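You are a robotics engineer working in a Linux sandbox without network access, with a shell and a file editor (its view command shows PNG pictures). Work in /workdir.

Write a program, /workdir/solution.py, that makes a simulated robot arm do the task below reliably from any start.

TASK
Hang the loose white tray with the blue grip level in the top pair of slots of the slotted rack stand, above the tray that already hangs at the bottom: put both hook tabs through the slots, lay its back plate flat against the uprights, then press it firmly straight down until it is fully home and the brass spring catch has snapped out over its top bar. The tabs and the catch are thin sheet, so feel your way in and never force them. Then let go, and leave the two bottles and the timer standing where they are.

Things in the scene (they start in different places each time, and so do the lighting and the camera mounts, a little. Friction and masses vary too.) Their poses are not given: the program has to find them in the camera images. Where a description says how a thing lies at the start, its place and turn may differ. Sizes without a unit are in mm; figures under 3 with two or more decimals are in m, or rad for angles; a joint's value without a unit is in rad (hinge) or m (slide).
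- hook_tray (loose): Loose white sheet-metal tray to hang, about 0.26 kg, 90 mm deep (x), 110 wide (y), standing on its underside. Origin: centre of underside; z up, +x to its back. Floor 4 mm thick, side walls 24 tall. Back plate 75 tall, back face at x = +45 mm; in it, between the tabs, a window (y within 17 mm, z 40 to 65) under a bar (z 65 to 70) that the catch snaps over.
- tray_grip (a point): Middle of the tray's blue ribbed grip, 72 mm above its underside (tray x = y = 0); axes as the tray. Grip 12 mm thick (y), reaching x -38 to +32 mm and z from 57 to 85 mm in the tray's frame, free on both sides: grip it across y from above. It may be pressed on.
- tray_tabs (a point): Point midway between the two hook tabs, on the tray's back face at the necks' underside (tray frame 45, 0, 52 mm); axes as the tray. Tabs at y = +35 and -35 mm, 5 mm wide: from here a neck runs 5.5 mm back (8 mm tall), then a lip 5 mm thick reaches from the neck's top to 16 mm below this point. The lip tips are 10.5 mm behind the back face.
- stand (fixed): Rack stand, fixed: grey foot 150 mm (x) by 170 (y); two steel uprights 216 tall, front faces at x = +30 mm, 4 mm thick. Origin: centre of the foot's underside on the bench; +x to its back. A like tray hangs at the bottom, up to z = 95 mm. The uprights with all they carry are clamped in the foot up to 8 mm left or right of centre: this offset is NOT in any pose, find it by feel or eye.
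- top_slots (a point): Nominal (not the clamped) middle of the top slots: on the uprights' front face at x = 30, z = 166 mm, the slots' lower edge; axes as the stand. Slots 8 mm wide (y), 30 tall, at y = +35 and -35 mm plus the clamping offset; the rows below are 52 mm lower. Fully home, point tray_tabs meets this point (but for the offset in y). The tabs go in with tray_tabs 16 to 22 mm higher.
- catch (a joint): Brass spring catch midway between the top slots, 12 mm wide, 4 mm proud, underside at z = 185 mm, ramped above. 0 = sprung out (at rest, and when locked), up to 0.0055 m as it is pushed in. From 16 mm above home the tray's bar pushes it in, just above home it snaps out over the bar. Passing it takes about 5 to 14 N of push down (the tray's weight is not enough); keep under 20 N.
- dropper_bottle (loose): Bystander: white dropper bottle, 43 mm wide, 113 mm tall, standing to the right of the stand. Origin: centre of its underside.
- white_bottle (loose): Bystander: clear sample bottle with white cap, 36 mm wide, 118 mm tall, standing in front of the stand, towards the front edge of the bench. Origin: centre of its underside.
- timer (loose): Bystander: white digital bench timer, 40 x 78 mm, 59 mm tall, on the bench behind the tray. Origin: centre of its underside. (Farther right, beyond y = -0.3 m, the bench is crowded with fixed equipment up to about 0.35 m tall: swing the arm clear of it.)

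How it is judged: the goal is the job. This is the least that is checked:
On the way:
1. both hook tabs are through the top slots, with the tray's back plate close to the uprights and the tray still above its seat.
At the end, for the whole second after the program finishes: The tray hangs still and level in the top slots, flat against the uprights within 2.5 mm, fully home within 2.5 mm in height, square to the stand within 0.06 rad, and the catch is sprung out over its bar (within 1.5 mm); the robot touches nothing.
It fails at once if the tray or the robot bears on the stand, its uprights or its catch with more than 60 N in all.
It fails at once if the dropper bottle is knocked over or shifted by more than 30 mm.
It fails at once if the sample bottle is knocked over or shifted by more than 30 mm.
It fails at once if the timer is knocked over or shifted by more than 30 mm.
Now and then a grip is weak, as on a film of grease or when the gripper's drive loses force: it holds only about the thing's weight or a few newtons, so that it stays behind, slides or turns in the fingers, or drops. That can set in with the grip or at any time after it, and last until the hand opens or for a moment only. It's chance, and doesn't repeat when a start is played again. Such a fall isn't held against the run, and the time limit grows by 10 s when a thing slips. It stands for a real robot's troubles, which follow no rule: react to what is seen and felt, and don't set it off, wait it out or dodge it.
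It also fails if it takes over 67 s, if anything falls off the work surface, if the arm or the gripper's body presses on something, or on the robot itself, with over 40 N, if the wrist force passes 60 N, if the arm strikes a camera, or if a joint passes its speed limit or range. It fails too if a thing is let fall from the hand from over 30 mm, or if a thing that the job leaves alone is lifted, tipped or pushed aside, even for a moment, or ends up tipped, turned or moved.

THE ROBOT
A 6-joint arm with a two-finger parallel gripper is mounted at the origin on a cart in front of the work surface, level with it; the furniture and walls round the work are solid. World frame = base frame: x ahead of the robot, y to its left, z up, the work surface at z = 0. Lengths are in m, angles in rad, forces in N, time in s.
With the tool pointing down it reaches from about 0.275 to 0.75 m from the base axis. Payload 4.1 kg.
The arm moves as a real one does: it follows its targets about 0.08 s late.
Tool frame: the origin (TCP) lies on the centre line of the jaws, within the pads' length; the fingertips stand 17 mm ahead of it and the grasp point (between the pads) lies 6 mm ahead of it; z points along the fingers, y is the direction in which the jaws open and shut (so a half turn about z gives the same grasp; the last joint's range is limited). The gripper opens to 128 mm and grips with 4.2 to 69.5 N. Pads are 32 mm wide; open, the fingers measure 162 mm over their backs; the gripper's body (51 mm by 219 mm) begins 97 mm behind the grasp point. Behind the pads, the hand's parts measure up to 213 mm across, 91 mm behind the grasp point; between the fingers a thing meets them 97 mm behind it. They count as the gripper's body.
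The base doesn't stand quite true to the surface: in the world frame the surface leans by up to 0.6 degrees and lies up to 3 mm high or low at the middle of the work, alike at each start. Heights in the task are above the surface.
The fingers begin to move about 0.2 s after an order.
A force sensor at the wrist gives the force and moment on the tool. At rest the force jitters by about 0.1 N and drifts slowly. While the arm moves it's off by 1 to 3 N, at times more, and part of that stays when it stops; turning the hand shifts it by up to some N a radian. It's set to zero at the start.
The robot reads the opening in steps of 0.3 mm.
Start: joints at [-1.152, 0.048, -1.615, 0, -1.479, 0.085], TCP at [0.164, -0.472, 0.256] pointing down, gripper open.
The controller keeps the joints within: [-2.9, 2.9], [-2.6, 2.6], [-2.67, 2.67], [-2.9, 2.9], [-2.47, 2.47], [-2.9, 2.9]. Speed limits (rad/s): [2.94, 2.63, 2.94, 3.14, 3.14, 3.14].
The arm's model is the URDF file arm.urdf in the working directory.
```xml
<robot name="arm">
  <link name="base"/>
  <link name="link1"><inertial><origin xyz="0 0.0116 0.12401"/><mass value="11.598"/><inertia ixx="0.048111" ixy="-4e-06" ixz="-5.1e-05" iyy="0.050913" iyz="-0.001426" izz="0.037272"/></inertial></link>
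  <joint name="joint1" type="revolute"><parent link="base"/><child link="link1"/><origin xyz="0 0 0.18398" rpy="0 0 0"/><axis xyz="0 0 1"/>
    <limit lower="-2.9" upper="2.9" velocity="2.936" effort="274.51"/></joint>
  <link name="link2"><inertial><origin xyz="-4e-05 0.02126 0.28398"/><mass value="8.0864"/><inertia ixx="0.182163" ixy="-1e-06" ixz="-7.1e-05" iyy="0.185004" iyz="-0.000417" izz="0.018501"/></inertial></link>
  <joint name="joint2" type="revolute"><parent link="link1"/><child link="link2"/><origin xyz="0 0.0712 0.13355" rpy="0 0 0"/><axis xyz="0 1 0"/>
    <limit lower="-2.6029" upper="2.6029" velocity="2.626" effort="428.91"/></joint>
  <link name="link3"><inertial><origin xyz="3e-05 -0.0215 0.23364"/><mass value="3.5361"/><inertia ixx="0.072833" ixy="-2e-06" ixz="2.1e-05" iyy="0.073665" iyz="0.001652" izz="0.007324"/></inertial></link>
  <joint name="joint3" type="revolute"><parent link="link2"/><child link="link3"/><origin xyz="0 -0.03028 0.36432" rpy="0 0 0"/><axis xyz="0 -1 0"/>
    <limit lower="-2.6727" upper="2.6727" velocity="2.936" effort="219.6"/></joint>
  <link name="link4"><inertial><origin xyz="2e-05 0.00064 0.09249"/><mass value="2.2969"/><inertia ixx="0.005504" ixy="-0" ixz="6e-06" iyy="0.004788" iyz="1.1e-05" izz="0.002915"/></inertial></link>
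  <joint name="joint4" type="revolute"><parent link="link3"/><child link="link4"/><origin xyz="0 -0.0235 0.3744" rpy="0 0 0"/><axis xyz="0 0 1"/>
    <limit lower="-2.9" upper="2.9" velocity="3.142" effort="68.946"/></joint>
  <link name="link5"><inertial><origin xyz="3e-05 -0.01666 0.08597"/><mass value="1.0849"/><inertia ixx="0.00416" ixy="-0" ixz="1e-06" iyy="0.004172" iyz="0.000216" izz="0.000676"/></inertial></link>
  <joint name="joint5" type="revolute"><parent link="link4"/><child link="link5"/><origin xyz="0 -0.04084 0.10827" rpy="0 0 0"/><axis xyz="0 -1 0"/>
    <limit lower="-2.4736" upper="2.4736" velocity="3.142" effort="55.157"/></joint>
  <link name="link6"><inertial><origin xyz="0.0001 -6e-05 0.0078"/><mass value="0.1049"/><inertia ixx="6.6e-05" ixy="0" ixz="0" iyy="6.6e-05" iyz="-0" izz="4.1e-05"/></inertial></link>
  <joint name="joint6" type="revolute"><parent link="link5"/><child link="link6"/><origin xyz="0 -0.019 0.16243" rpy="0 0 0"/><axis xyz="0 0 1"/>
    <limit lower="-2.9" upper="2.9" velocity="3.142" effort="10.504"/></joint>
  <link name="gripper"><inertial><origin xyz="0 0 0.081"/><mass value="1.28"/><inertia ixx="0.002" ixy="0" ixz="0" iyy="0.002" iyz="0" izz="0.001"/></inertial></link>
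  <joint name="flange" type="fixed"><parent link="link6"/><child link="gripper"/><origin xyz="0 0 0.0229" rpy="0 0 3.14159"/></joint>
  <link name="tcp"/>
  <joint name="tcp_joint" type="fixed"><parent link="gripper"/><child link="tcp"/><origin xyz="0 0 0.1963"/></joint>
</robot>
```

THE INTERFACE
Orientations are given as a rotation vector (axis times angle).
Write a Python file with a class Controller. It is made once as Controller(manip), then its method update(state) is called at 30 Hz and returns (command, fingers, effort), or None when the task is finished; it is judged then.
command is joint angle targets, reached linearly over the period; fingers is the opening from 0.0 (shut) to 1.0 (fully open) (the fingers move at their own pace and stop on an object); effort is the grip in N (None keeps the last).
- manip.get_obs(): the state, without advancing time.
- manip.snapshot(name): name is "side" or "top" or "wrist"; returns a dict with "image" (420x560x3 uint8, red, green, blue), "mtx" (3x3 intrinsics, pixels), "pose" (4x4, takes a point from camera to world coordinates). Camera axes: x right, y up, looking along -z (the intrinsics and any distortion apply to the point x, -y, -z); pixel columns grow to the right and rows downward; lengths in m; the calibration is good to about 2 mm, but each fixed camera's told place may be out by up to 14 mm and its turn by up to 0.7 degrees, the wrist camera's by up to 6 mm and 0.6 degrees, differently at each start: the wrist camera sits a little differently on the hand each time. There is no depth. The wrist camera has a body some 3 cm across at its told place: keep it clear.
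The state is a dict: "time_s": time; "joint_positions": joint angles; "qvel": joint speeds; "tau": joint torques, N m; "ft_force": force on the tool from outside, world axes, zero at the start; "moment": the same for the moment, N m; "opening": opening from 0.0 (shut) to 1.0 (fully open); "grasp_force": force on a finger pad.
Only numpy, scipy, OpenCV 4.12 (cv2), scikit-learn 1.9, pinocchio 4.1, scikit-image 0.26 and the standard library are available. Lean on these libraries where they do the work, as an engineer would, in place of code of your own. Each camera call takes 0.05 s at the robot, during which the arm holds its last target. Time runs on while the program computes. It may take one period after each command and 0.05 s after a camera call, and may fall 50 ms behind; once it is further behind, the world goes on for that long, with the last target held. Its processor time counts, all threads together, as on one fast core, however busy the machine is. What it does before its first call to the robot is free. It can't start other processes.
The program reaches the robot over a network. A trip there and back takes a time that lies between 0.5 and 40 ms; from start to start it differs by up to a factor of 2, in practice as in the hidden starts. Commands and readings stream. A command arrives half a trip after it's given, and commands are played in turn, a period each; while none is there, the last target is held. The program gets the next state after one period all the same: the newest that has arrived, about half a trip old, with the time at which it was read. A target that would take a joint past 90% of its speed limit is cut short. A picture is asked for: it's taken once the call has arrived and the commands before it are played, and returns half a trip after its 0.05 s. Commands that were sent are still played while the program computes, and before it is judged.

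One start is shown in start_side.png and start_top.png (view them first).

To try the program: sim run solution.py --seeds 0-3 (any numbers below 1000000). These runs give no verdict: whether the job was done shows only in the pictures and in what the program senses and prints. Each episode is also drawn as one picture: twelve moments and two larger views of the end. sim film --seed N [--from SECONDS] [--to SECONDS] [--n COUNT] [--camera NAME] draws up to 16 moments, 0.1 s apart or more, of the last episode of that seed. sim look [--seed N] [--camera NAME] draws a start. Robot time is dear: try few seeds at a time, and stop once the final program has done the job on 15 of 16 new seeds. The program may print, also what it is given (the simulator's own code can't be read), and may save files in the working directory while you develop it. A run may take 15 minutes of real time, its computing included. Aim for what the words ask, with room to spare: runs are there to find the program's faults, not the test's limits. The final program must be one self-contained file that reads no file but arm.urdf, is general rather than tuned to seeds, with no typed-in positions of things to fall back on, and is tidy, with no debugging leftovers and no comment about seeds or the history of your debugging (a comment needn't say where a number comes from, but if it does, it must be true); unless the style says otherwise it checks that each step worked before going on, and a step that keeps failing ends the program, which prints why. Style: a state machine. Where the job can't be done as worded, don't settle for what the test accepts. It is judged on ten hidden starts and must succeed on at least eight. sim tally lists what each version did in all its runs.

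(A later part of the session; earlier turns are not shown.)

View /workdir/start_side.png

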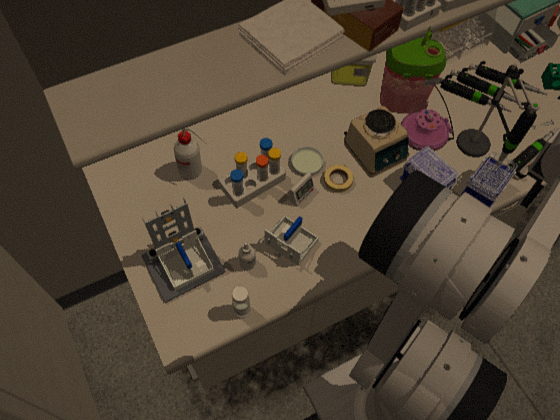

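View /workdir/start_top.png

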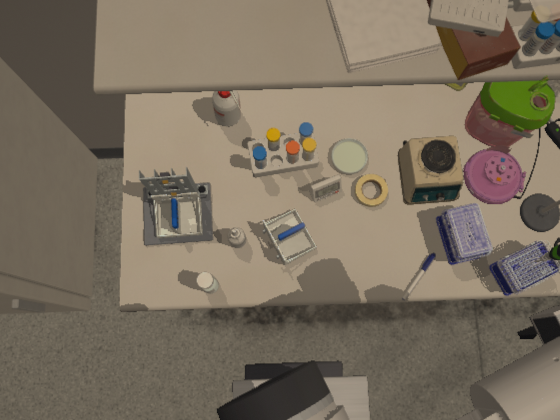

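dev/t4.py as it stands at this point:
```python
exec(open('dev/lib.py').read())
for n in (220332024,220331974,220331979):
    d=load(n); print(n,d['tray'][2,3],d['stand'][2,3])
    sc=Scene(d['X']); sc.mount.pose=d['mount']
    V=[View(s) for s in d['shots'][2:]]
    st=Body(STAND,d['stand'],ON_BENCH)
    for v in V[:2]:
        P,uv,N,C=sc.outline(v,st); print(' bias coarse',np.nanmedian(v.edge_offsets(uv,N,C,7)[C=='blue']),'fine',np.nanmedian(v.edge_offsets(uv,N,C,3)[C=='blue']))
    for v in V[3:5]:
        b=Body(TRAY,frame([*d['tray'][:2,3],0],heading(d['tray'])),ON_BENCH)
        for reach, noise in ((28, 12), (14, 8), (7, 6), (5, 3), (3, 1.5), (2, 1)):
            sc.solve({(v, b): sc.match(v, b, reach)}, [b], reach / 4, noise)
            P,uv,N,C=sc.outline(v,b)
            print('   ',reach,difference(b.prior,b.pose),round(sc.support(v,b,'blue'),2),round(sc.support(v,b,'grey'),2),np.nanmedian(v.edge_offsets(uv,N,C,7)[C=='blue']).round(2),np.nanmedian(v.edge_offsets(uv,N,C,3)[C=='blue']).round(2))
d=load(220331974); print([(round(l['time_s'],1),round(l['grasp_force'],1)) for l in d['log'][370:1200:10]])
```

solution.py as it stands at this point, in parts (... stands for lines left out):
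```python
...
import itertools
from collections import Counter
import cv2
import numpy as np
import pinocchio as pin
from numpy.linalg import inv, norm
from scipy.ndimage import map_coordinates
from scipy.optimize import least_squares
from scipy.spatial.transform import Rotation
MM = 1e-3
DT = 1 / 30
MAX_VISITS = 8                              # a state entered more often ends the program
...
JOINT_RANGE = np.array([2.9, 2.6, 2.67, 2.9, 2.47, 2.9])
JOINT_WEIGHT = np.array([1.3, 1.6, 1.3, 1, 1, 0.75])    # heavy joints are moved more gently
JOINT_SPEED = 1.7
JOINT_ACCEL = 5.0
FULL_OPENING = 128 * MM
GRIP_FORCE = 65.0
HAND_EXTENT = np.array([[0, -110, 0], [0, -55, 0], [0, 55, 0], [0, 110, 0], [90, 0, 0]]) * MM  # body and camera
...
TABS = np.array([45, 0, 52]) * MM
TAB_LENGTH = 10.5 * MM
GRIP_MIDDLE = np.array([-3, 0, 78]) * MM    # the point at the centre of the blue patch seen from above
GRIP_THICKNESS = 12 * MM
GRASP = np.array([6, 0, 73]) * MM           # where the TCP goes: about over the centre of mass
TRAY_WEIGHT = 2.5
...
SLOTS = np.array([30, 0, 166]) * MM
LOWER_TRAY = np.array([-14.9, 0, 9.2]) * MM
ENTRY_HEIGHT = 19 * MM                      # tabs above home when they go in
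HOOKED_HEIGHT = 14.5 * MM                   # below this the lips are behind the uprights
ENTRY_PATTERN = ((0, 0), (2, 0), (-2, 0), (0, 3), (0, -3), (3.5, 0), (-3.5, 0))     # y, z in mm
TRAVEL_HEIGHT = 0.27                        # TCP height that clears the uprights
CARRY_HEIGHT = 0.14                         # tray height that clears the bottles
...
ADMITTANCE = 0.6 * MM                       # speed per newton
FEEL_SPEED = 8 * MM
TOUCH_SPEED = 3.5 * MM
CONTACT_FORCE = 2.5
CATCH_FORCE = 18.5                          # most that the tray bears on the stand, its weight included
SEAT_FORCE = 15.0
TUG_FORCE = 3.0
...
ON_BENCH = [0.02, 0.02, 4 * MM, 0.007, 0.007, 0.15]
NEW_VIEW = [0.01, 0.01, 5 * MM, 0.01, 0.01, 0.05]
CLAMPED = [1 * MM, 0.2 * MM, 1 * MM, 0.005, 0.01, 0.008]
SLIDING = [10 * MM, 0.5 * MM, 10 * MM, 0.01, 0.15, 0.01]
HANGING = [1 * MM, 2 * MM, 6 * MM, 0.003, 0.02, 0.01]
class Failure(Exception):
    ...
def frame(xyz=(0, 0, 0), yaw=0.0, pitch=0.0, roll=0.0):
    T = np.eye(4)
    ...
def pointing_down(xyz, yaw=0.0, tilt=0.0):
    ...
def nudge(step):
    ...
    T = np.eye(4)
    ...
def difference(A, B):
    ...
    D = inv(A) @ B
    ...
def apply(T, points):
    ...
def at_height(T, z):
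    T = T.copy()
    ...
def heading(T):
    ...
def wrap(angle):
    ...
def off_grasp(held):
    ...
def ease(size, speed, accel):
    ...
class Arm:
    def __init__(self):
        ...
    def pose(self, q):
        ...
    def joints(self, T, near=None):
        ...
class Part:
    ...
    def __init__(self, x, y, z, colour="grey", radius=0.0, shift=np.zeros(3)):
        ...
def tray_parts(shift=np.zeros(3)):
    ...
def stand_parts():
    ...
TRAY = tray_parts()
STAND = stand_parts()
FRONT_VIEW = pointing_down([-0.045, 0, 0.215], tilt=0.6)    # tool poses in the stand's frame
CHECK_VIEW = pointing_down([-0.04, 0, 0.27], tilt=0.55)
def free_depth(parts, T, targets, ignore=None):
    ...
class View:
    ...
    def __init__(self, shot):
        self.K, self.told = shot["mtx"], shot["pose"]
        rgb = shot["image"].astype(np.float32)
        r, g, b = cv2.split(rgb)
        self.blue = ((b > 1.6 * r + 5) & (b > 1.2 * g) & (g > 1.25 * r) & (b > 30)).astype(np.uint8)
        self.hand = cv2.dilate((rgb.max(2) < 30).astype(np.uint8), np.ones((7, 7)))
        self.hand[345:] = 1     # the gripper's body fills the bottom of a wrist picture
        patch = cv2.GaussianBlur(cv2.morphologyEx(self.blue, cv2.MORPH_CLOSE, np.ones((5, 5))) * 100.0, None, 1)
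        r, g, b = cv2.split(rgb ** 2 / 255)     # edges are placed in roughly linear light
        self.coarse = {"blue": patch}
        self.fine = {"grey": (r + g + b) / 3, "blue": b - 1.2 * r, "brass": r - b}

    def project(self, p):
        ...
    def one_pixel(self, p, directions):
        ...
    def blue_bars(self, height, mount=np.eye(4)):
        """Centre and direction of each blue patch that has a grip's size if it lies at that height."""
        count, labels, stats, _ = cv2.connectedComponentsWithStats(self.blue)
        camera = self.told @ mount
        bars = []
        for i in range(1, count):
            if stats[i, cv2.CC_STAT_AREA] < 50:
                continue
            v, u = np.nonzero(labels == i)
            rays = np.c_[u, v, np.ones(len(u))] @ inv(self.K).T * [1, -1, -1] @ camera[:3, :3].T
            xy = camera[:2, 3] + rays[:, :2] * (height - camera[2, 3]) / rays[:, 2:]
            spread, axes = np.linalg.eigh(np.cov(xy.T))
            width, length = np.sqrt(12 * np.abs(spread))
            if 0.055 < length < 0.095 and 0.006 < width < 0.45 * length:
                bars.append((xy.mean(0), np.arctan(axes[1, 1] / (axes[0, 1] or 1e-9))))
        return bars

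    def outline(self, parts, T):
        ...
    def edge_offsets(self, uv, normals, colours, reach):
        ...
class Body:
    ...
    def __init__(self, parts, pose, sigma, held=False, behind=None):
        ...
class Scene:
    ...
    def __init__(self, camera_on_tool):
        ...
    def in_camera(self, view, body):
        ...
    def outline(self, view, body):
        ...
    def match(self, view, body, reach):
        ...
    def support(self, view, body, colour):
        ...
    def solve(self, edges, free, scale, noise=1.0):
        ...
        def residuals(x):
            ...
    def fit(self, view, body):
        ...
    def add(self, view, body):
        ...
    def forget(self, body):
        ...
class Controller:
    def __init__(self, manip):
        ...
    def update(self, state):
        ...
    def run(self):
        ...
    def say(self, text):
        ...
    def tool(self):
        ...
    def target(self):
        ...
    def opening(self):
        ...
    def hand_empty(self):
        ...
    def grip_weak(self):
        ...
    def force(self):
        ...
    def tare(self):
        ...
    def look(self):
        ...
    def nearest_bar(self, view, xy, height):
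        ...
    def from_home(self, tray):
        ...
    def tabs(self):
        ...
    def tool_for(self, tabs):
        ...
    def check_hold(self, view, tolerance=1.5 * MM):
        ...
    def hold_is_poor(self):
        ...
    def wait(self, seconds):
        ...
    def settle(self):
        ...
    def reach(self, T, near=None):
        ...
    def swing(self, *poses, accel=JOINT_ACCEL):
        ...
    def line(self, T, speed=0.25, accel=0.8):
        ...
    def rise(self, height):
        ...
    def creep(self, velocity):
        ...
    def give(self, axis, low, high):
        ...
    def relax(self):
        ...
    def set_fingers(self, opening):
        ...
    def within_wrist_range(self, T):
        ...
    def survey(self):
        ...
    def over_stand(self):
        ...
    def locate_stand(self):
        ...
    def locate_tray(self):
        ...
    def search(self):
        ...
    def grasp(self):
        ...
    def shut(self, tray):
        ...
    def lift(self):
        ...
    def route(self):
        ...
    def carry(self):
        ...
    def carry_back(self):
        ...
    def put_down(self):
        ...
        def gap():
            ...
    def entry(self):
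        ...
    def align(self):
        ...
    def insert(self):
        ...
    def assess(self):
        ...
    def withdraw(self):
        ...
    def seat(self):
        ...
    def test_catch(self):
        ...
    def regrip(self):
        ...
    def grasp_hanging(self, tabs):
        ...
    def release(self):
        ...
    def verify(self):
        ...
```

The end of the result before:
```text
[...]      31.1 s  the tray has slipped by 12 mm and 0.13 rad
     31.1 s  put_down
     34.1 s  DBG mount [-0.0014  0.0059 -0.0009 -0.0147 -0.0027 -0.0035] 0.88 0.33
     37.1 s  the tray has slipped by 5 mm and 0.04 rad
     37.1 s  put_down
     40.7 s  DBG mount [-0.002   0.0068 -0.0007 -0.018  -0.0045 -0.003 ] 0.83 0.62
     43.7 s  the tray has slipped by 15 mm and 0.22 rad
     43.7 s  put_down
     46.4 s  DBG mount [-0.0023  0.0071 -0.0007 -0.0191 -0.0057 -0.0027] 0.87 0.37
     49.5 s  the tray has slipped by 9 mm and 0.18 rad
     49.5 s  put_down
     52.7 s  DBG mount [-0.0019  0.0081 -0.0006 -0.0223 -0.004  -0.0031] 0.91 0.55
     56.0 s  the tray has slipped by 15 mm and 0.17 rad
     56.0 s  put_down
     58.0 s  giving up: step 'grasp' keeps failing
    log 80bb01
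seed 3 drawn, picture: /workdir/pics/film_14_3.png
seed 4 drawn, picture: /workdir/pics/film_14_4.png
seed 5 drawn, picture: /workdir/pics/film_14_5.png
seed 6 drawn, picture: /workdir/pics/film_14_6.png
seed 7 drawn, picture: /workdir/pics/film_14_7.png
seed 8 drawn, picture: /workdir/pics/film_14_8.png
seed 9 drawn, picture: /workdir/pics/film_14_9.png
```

```bash
cd /workdir; cat > dev/show.py <<'E'
exec(open('dev/lib.py').read())
n=sys.argv[1]; d=load(n); t0,t1=float(sys.argv[2]),float(sys.argv[3])
I=[]
for s in d['shots'][2:]:
    if t0<=s['t']<=t1:
        im=cv2.resize(s['image'][60:380,110:430,::-1],None,fx=1.4,fy=1.4,interpolation=cv2.INTER_CUBIC); cv2.putText(im,'%.1f'%s['t'],(5,25),0,.8,(0,0,255),2); I.append(im)
grid(I[:12],4,sys.argv[4])
g=None
for l in d['log']:
    k=(round(l['grasp_force']/3),round(l['opening']*128/3))
    if k!=g and l['fingers']==0: print('%.1f:%.0fN/%.1f'%(l['time_s'],l['grasp_force'],l['opening']*128),end=' ')
    g=k
print()
E
python dev/show.py 4c6651 13 30 /tmp/a.png; python dev/show.py 3c2c22 13 42 /tmp/b.png; python dev/show.py 59e8e6 13 42 /tmp/c.png;  python dev/show.py 80bb01 8 26 /tmp/d.png
```

View /tmp/a.png

View /tmp/b.png

View /tmp/c.png

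View /tmp/d.png

```text
12.4:0N/41.5 12.5:0N/36.3 12.5:0N/30.2 12.5:0N/23.6 12.6:0N/16.7 12.6:65N/11.8 
12.7:0N/41.5 12.8:0N/36.3 12.8:0N/30.2 12.8:0N/23.6 12.9:0N/16.7 12.9:65N/11.8 36.8:0N/41.5 36.9:0N/36.3 36.9:0N/30.2 36.9:0N/23.6 37.0:0N/16.7 37.0:65N/11.8 43.0:0N/41.5 43.0:0N/36.3 43.0:0N/30.2 43.1:0N/23.6 43.1:0N/16.7 43.1:65N/11.8 
12.0:0N/40.3 12.0:0N/34.8 12.1:0N/28.5 12.1:0N/21.9 12.1:0N/15.0 12.2:65N/11.8 13.3:20N/11.8 13.6:19N/11.5 13.6:0N/6.0 13.7:0N/3.2 13.7:0N/1.4 22.4:0N/40.3 22.5:0N/34.8 22.5:0N/28.5 22.5:0N/21.9 22.6:0N/15.0 22.6:65N/11.8 38.2:0N/25.3 38.2:0N/19.9 38.2:0N/13.8 38.3:65N/11.8 42.1:0N/25.3 42.2:0N/19.9 42.2:0N/13.8 42.2:65N/11.8 46.2:0N/25.3 46.2:0N/19.9 46.2:0N/13.8 46.3:65N/11.8 50.4:0N/25.3 50.4:0N/19.9 50.4:0N/13.8 50.5:65N/11.8 54.7:0N/25.3 54.7:0N/19.9 54.8:0N/13.8 54.8:65N/11.8 59.0:0N/25.3 59.1:0N/19.9 59.1:0N/13.8 59.1:65N/11.8 63.4:0N/25.3 63.4:0N/19.9 63.4:0N/13.8 63.5:65N/11.8 
12.4:0N/41.5 12.5:0N/36.3 12.5:0N/30.2 12.5:0N/23.6 12.6:1N/16.7 12.6:65N/11.8 17.9:0N/41.5 18.0:0N/36.3 18.0:0N/30.2 18.0:0N/23.6 18.1:0N/16.7 18.1:65N/11.5 24.3:0N/41.5 24.3:0N/36.3 24.4:0N/30.2 24.4:0N/23.6 24.4:0N/16.7 24.5:65N/11.5 30.1:0N/41.5 30.1:0N/36.3 30.2:0N/30.2 30.2:0N/23.6 30.2:0N/16.7 30.3:65N/11.5 36.1:0N/41.5 36.1:0N/36.3 36.2:0N/30.2 36.2:0N/23.6 36.2:0N/16.7 36.3:65N/11.5 42.7:0N/41.5 42.8:0N/36.3 42.8:0N/30.2 42.8:0N/23.6 42.9:0N/16.7 42.9:65N/11.5 43.6:49N/11.5 43.6:29N/11.5 43.6:26N/11.8 43.7:25N/11.8 43.7:65N/11.5 48.5:0N/41.5 48.5:0N/36.3 48.6:0N/30.2 48.6:0N/23.6 48.6:0N/16.7 48.7:65N/11.2 55.1:0N/41.5 55.1:0N/36.3 55.1:0N/30.2 55.2:0N/23.6 55.2:0N/16.7 55.2:65N/11.5
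```

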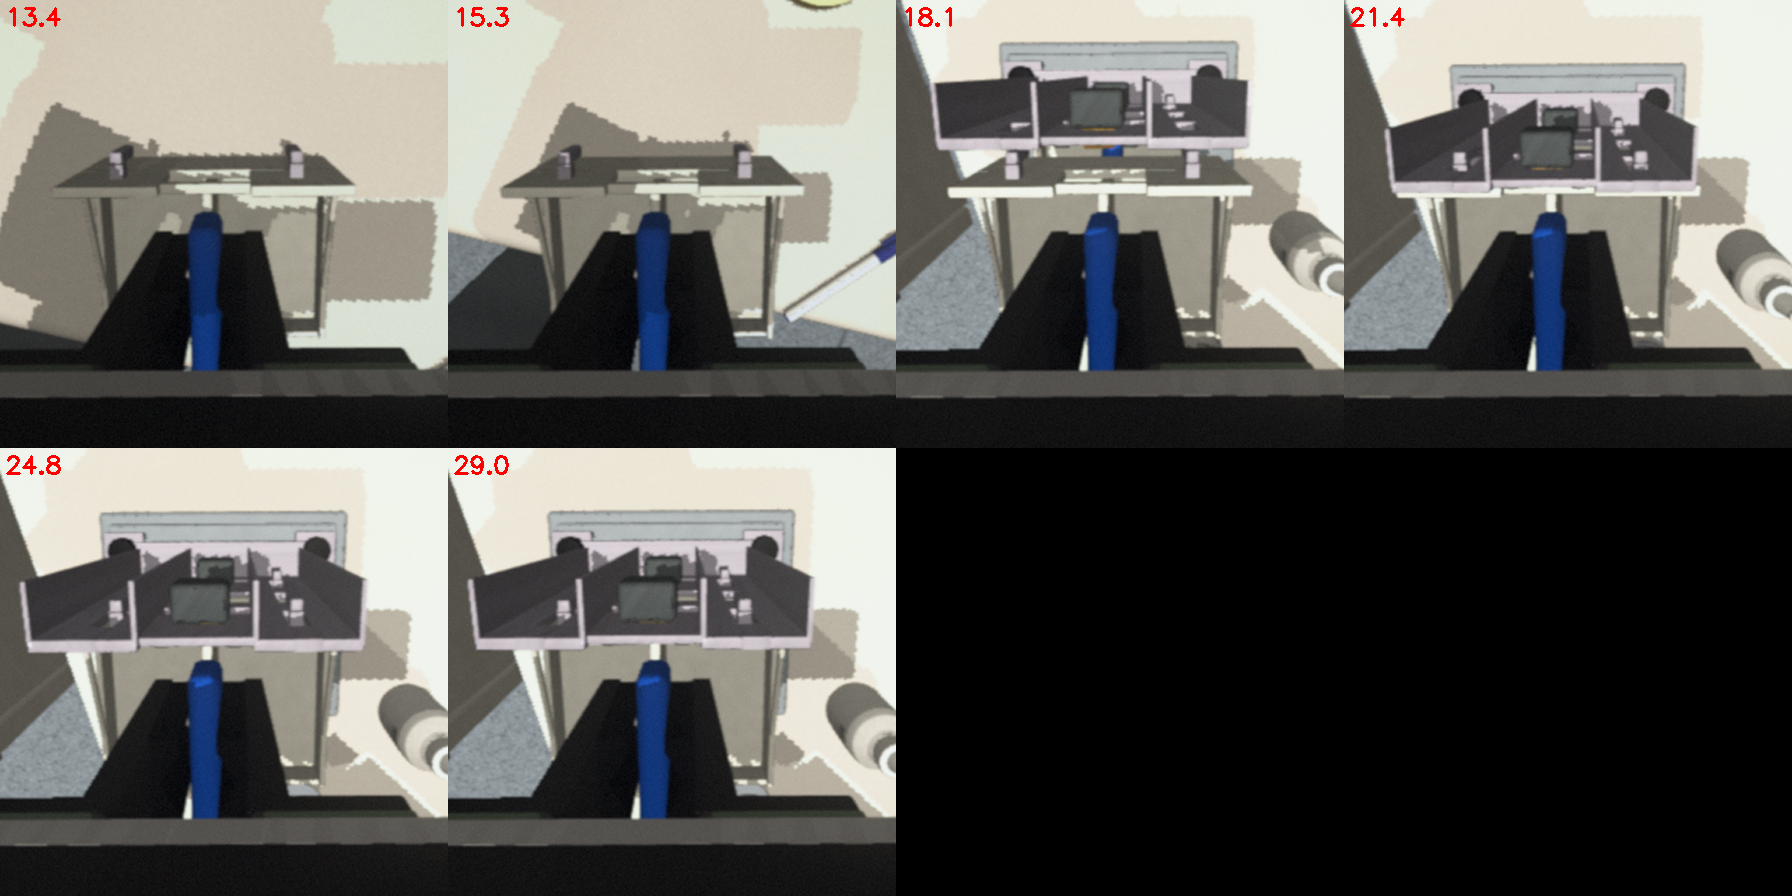

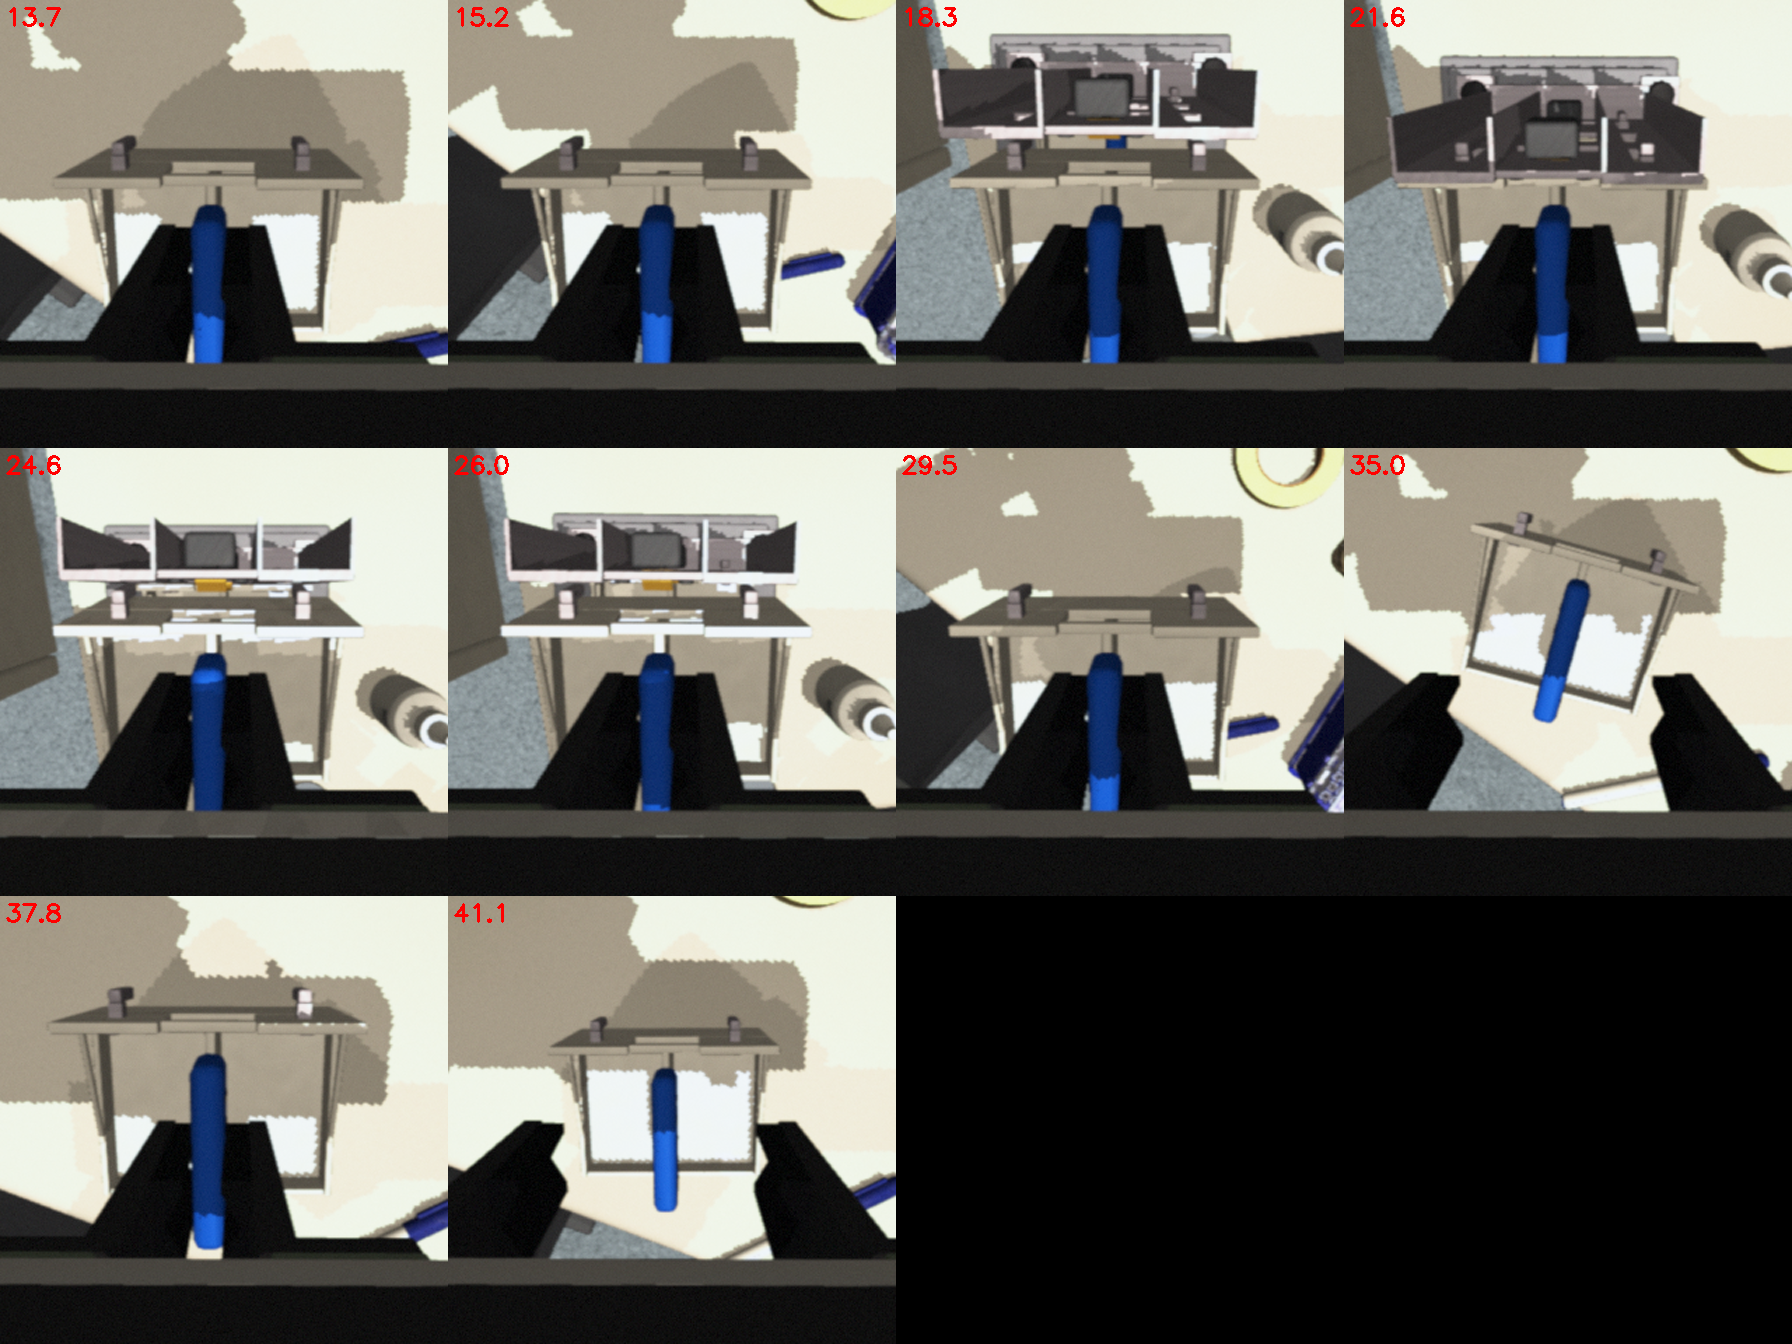

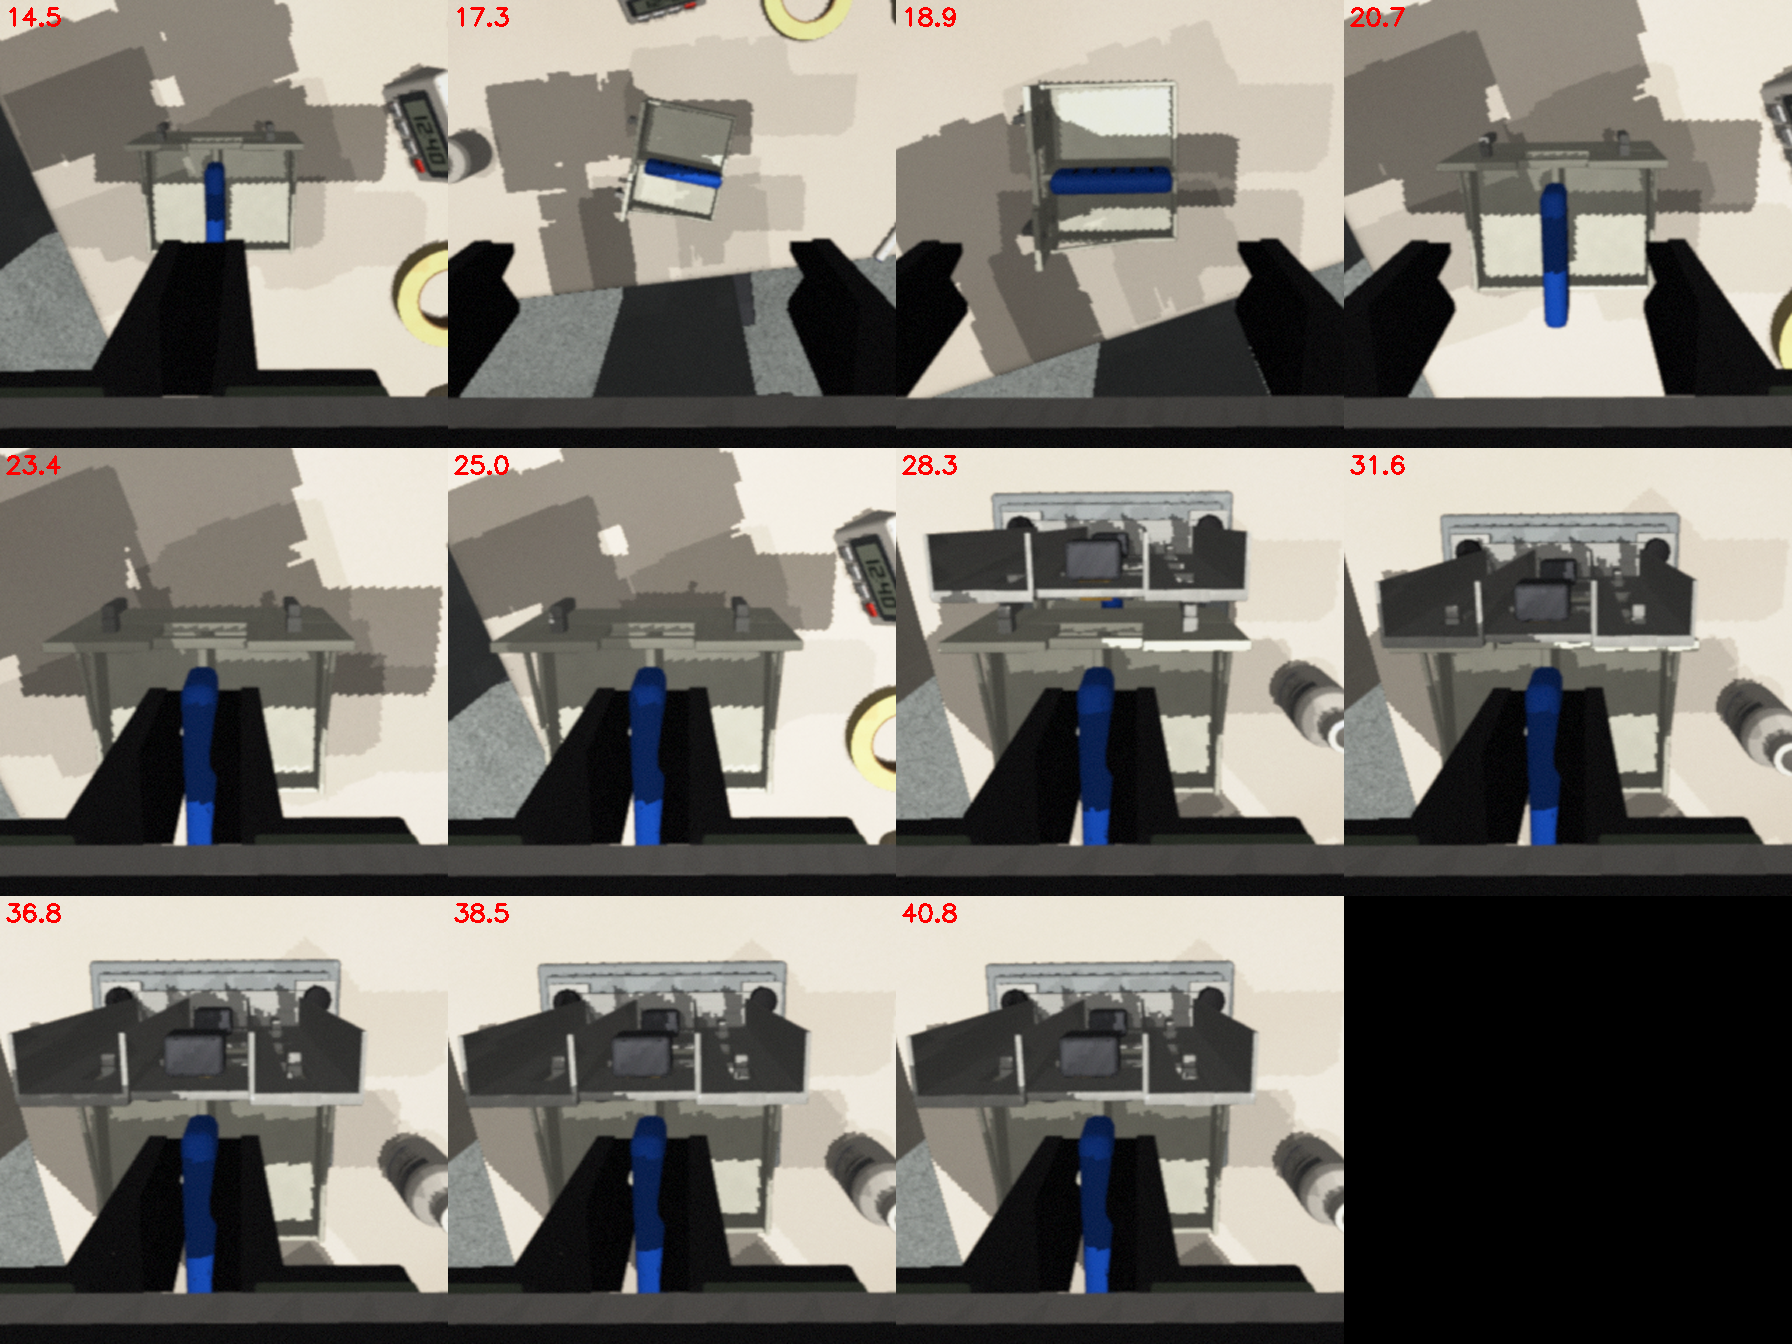

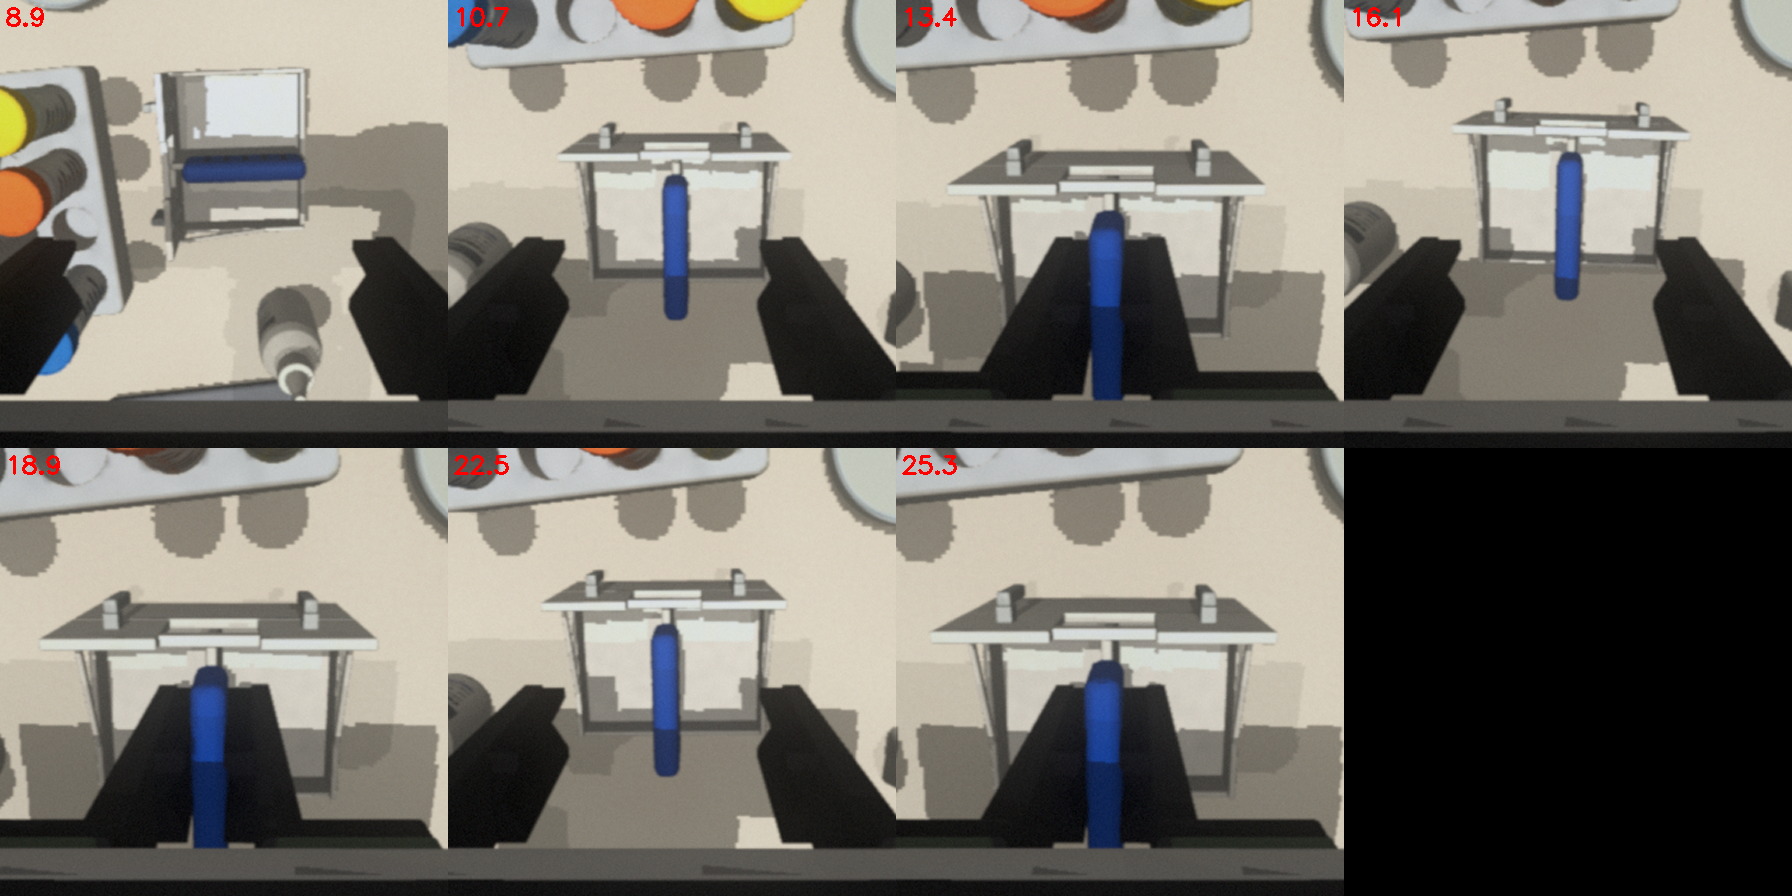

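```bash
cd /workdir; python - <<'E'
s=open('solution.py').read()
def rep(a,b):
    global s
    assert s.count(a)==1,(s.count(a),a)
    s=s.replace(a,b)
rep('''        r, g, b = cv2.split(rgb)
        self.blue = ((b > 1.6 * r + 5) & (b > 1.2 * g) & (g > 1.25 * r) & (b > 30)).astype(np.uint8)
        self.hand = cv2.dilate((rgb.max(2) < 30).astype(np.uint8), np.ones((7, 7)))
''','''        black = np.percentile(rgb[::4, ::4], 1, axis=(0, 1)).astype(np.float32)     # glare lifts it
        r, g, b = cv2.split(cv2.GaussianBlur(rgb, None, 0.6) - black)
        self.blue = ((b > 1.5 * r + 12) & (b > 1.2 * g + 5) & (g > 1.15 * r)).astype(np.uint8)
        self.hand = cv2.dilate((np.maximum(g, b) < 24).astype(np.uint8), np.ones((7, 7)))
''')
open('solution.py','w').write(s)
E
cat > dev/t6.py <<'E'
exec(open('dev/lib.py').read())
I=[]
for f in sorted(glob.glob('dev/log/*.pkl')):
    d=pickle.load(open(f,'rb')); row=[]
    top=View(d['shots'][1]); print(f,[(b[0].round(2).tolist()) for b in top.blue_bars(.085)])
    for s in d['shots'][5:8]:
        v=View(s); im=s['image'][...,::-1].copy()
        for m,c in ((v.blue,(0,255,255)),(v.hand,(0,0,255))): cv2.drawContours(im,cv2.findContours(m,cv2.RETR_LIST,cv2.CHAIN_APPROX_NONE)[0],-1,c,1)
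        I.append(im[140:360,190:340])
grid(I,12)
K=d['shots'][1]
for i in list(range(1,7))+list(range(9,29)):
    v=View(dict(K,image=cv2.imread(f'pics/look_{i}.png')[...,::-1])); print(i,[(b[0].round(2).tolist()) for b in v.blue_bars(.085)])
E
python dev/t6.py
```

View /tmp/a.png

```text
dev/log/220038676.pkl [[0.49, -0.03], [0.46, 0.32], [0.35, -0.45]]
dev/log/220331974.pkl [[0.5, 0.18], [0.45, -0.16]]
dev/log/220331979.pkl [[0.54, 0.29], [0.48, -0.0], [0.36, -0.47]]
dev/log/220332024.pkl [[0.7, 0.44], [0.55, -0.01], [0.5, 0.32], [0.36, -0.48]]
dev/log/3c2c22.pkl [[0.49, 0.31], [0.39, -0.2], [0.35, -0.47]]
dev/log/4c6651.pkl [[0.56, 0.31], [0.39, -0.13], [0.34, -0.46]]
dev/log/59e8e6.pkl [[0.57, 0.28], [0.47, -0.35], [0.46, -0.06], [0.36, -0.47]]
dev/log/80bb01.pkl [[0.58, 0.27], [0.58, -0.01], [0.37, -0.47], [0.19, -0.05], [0.09, 0.16]]
dev/log/9ced5d.pkl [[0.47, -0.13], [0.48, 0.2], [0.35, -0.48]]
dev/log/a4db00.pkl [[0.47, -0.13], [0.42, 0.25], [0.36, -0.49]]
dev/log/d5002b.pkl [[0.7, 0.44], [0.55, -0.01], [0.5, 0.32], [0.36, -0.48]]
1 [[0.49, 0.27], [0.45, -0.03], [0.37, -0.52]]
2 [[0.51, -0.05], [0.45, 0.31], [0.4, -0.49]]
3 [[0.51, 0.28], [0.48, -0.06], [0.4, -0.5]]
4 [[0.48, -0.14], [0.4, 0.24], [0.39, -0.5]]
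5 [[0.5, 0.32], [0.39, -0.16], [0.39, -0.51]]
6 [[0.45, 0.3], [0.4, -0.22], [0.39, -0.5]]
9 [[0.7, 0.44], [0.55, -0.01], [0.5, 0.32], [0.36, -0.48]]
10 [[0.55, 0.31], [0.46, -0.06]]
11 [[0.48, -0.13], [0.5, -0.37], [0.43, 0.19], [0.42, -0.5]]
12 [[0.55, 0.24], [0.55, -0.04], [0.34, -0.5], [0.15, -0.08], [0.06, 0.13]]
13 [[1.09, -0.58], [0.8, -0.6], [0.51, 0.0], [0.47, 0.23], [0.44, -0.48]]
14 [[0.45, 0.12], [0.43, -0.26], [0.35, -0.51], [0.12, -0.1]]
15 [[0.54, -0.05], [0.49, 0.22], [0.37, -0.48]]
16 [[0.55, 0.21], [0.49, -0.06], [0.4, -0.52]]
17 [[0.46, 0.31], [0.49, 0.02], [0.36, -0.51]]
18 [[0.68, 0.44], [0.49, 0.16], [0.39, -0.17], [0.35, -0.51], [0.23, -0.6]]
19 [[0.58, 0.27], [0.47, -0.06], [0.37, -0.5]]
20 [[0.52, 0.25], [0.49, -0.09], [0.4, -0.51]]
21 [[0.5, 0.29], [0.47, -0.09], [0.46, -0.37], [0.35, -0.5]]
22 [[0.55, 0.29], [0.43, 0.03], [0.38, -0.49]]
23 [[0.48, 0.19], [0.46, -0.15]]
24 [[0.46, 0.32], [0.44, -0.05], [0.36, -0.48]]
25 [[0.58, 0.23], [0.42, 0.0], [0.35, -0.49]]
26 [[0.51, -0.07], [0.46, 0.3], [0.42, -0.48]]
27 [[0.68, 0.44], [0.52, -0.02], [0.48, 0.28], [0.39, -0.51]]
28 [[0.54, 0.26], [0.47, -0.02], [0.42, -0.49]]
```

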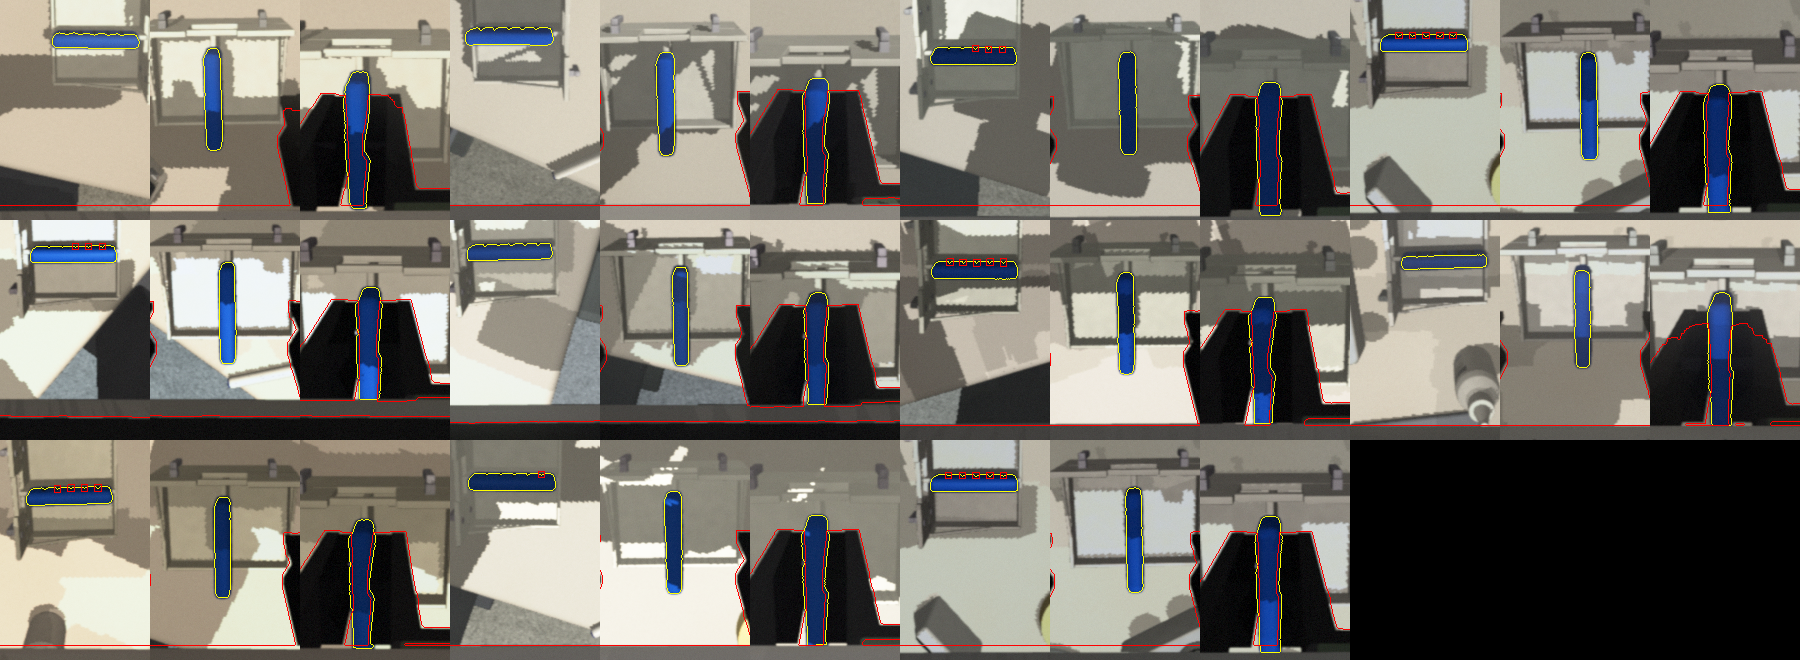

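```bash
cd /workdir; python - <<'E'
s=open('solution.py').read()
def rep(a,b):
    global s
    assert s.count(a)==1,(s.count(a),a)
    s=s.replace(a,b)
rep("self.hand = cv2.dilate((np.maximum(g, b) < 24).astype(np.uint8), np.ones((7, 7)))",
    "self.azure = g - r      # high on the grips, low on the violet and the grey-blue things about\n        dark = cv2.erode((np.maximum(g, b) < 32).astype(np.uint8), np.ones((5, 5)))\n        self.hand = cv2.dilate(dark, np.ones((11, 11)))")
rep("if 0.055 < length < 0.095 and 0.006 < width < 0.45 * length:","if 0.055 < length < 0.095 and 0.006 < width < 0.45 * length and self.azure[v, u].mean() > AZ:\n                if PR: print('   ',xy.mean(0).round(2),round(length,3),round(width,3),self.azure[v,u].mean().round(0))")
rep("MM = 1e-3\n","MM = 1e-3\nAZ=0;PR=1\n")
open('solution.py','w').write(s)
E
python dev/t6.py | grep '^  ' | sort -k5 -n | awk '{print}' | python -c "
import sys
L=[l.replace('[',' ').replace(']',' ').split() for l in sys.stdin]
for l in sorted(L,key=lambda l:float(l[-1])): print(' '.join(l),end=' | ')"
```

```text
0.06 0.13 0.076 0.011 0.0 | 0.09 0.16 0.076 0.007 0.0 | 0.47 -0.35 0.077 0.007 0.0 | 0.5 -0.37 0.058 0.008 0.0 | 0.19 -0.05 0.072 0.01 0.0 | 0.42 -0.49 0.064 0.011 0.0 | 0.39 -0.51 0.071 0.012 0.0 | 0.8 -0.6 0.083 0.012 0.0 | 0.15 -0.08 0.079 0.014 0.0 | 0.42 -0.5 0.07 0.011 0.0 | 0.12 -0.1 0.082 0.029 0.0 | 0.46 -0.37 0.079 0.007 1.0 | 0.34 -0.46 0.068 0.011 1.0 | 0.35 -0.45 0.068 0.011 1.0 | 0.35 -0.47 0.07 0.012 1.0 | 0.37 -0.52 0.07 0.012 1.0 | 0.4 -0.52 0.071 0.012 1.0 | 0.4 -0.51 0.073 0.015 1.0 | 0.23 -0.6 0.059 0.024 1.0 | 0.39 -0.5 0.069 0.013 1.0 | 0.35 -0.5 0.07 0.012 1.0 | 0.37 -0.5 0.072 0.013 1.0 | 0.68 0.44 0.055 0.018 1.0 | 0.42 -0.48 0.07 0.011 2.0 | 0.36 -0.47 0.071 0.012 2.0 | 0.36 -0.51 0.072 0.012 2.0 | 0.44 -0.48 0.069 0.012 2.0 | 0.35 -0.51 0.072 0.013 2.0 | 0.37 -0.48 0.072 0.013 2.0 | 0.36 -0.49 0.072 0.014 2.0 | 0.37 -0.47 0.071 0.015 2.0 | 0.38 -0.49 0.074 0.017 2.0 | 0.34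 -0.5 0.07 0.015 2.0 | 0.39 -0.5 0.073 0.015 2.0 | 0.35 -0.49 0.072 0.012 3.0 | 0.4 -0.5 0.07 0.012 3.0 | 0.35 -0.51 0.072 0.014 3.0 | 0.36 -0.48 0.074 0.017 3.0 | 0.36 -0.48 0.071 0.018 3.0 | 0.36 -0.48 0.072 0.018 3.0 | 0.36 -0.48 0.072 0.018 3.0 | 0.39 -0.51 0.075 0.018 3.0 | 0.68 0.44 0.072 0.017 3.0 | 0.7 0.44 0.067 0.02 3.0 | 0.7 0.44 0.067 0.02 3.0 | 0.7 0.44 0.069 0.021 3.0 | 0.45 -0.16 0.068 0.011 15.0 | 0.46 -0.15 0.068 0.011 15.0 | 0.49 -0.09 0.071 0.014 17.0 | 0.54 0.26 0.072 0.015 17.0 | 0.55 0.29 0.069 0.014 17.0 | 0.52 0.25 0.071 0.015 18.0 | 0.47 -0.02 0.07 0.013 19.0 | 0.43 0.03 0.069 0.012 20.0 | 0.46 0.32 0.068 0.015 20.0 | 0.5 0.32 0.07 0.017 20.0 | 0.5 0.32 0.07 0.017 20.0 | 0.5 0.32 0.071 0.017 20.0 | 0.55 -0.01 0.072 0.012 21.0 | 0.55 -0.01 0.072 0.012 21.0 | 0.55 -0.01 0.072 0.012 21.0 | 0.49 -0.06 0.071 0.014 22.0 | 0.47 0.23 0.07 0.013 22.0 | 0.55 0.21 0.072 0.014 22.0 | 0.51 0. 0.07 0.013 23.0 | 0.44 -0.05 0.068 0.014 23.0 | 0.39 -0.17 0.071 0.015 26.0 | 0.49 0.16 0.072 0.015 26.0 | 0.46 -0.06 0.07 0.015 27.0 | 0.46 0.3 0.07 0.016 27.0 | 0.51 0.28 0.069 0.016 27.0 | 0.55 0.31 0.074 0.016 27.0 | 0.57 0.28 0.072 0.016 27.0 | 0.46 -0.06 0.068 0.015 28.0 | 0.47 -0.13 0.07 0.015 28.0 | 0.52 -0.02 0.07 0.015 28.0 | 0.47 -0.13 0.071 0.013 29.0 | 0.48 -0.14 0.071 0.013 29.0 | 0.48 -0.13 0.07 0.015 29.0 | 0.4 0.24 0.068 0.014 29.0 | 0.42 0.25 0.068 0.014 29.0 | 0.48 0.28 0.072 0.017 29.0 | 0.5 0.29 0.069 0.016 29.0 | 0.55 0.24 0.072 0.014 29.0 | 0.58 0.27 0.073 0.014 29.0 | 0.4 -0.22 0.068 0.016 30.0 | 0.39 -0.2 0.068 0.016 30.0 | 0.49 0.27 0.071 0.016 30.0 | 0.48 -0.06 0.072 0.012 31.0 | 0.51 -0.07 0.071 0.012 31.0 | 0.45 -0.03 0.07 0.015 31.0 | 0.51 -0.05 0.072 0.015 31.0 | 0.54 0.29 0.07 0.016 31.0 | 0.58 0.27 0.072 0.016 31.0 | 0.48 0.2 0.072 0.012 32.0 | 0.49 -0.03 0.07 0.014 32.0 | 0.43 -0.26 0.073 0.016 32.0 | 0.45 0.3 0.07 0.016 32.0 | 0.48 -0. 0.069 0.014 32.0 | 0.45 0.12 0.071 0.014 32.0 | 0.49 0.31 0.07 0.016 32.0 | 0.5 0.32 0.072 0.018 32.0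 | 0.56 0.31 0.07 0.017 32.0 | 0.47 -0.09 0.072 0.012 33.0 | 0.55 -0.04 0.072 0.012 33.0 | 0.58 -0.01 0.073 0.012 33.0 | 0.43 0.19 0.071 0.012 33.0 | 0.45 0.31 0.072 0.014 33.0 | 0.46 0.32 0.07 0.014 33.0 | 0.48 0.19 0.072 0.014 33.0 | 0.49 0.22 0.07 0.015 33.0 | 0.5 0.18 0.072 0.014 33.0 | 0.49 0.02 0.07 0.017 34.0 | 0.54 -0.05 0.072 0.012 35.0 | 0.39 -0.13 0.068 0.015 35.0 | 0.39 -0.16 0.07 0.016 35.0 | 0.46 0.31 0.072 0.015 35.0 | 0.47 -0.06 0.069 0.014 36.0 | 1.09 -0.58 0.084 0.02 38.0 | 0.58 0.23 0.073 0.014 38.0 | 0.42 0. 0.071 0.012 40.0 |
```

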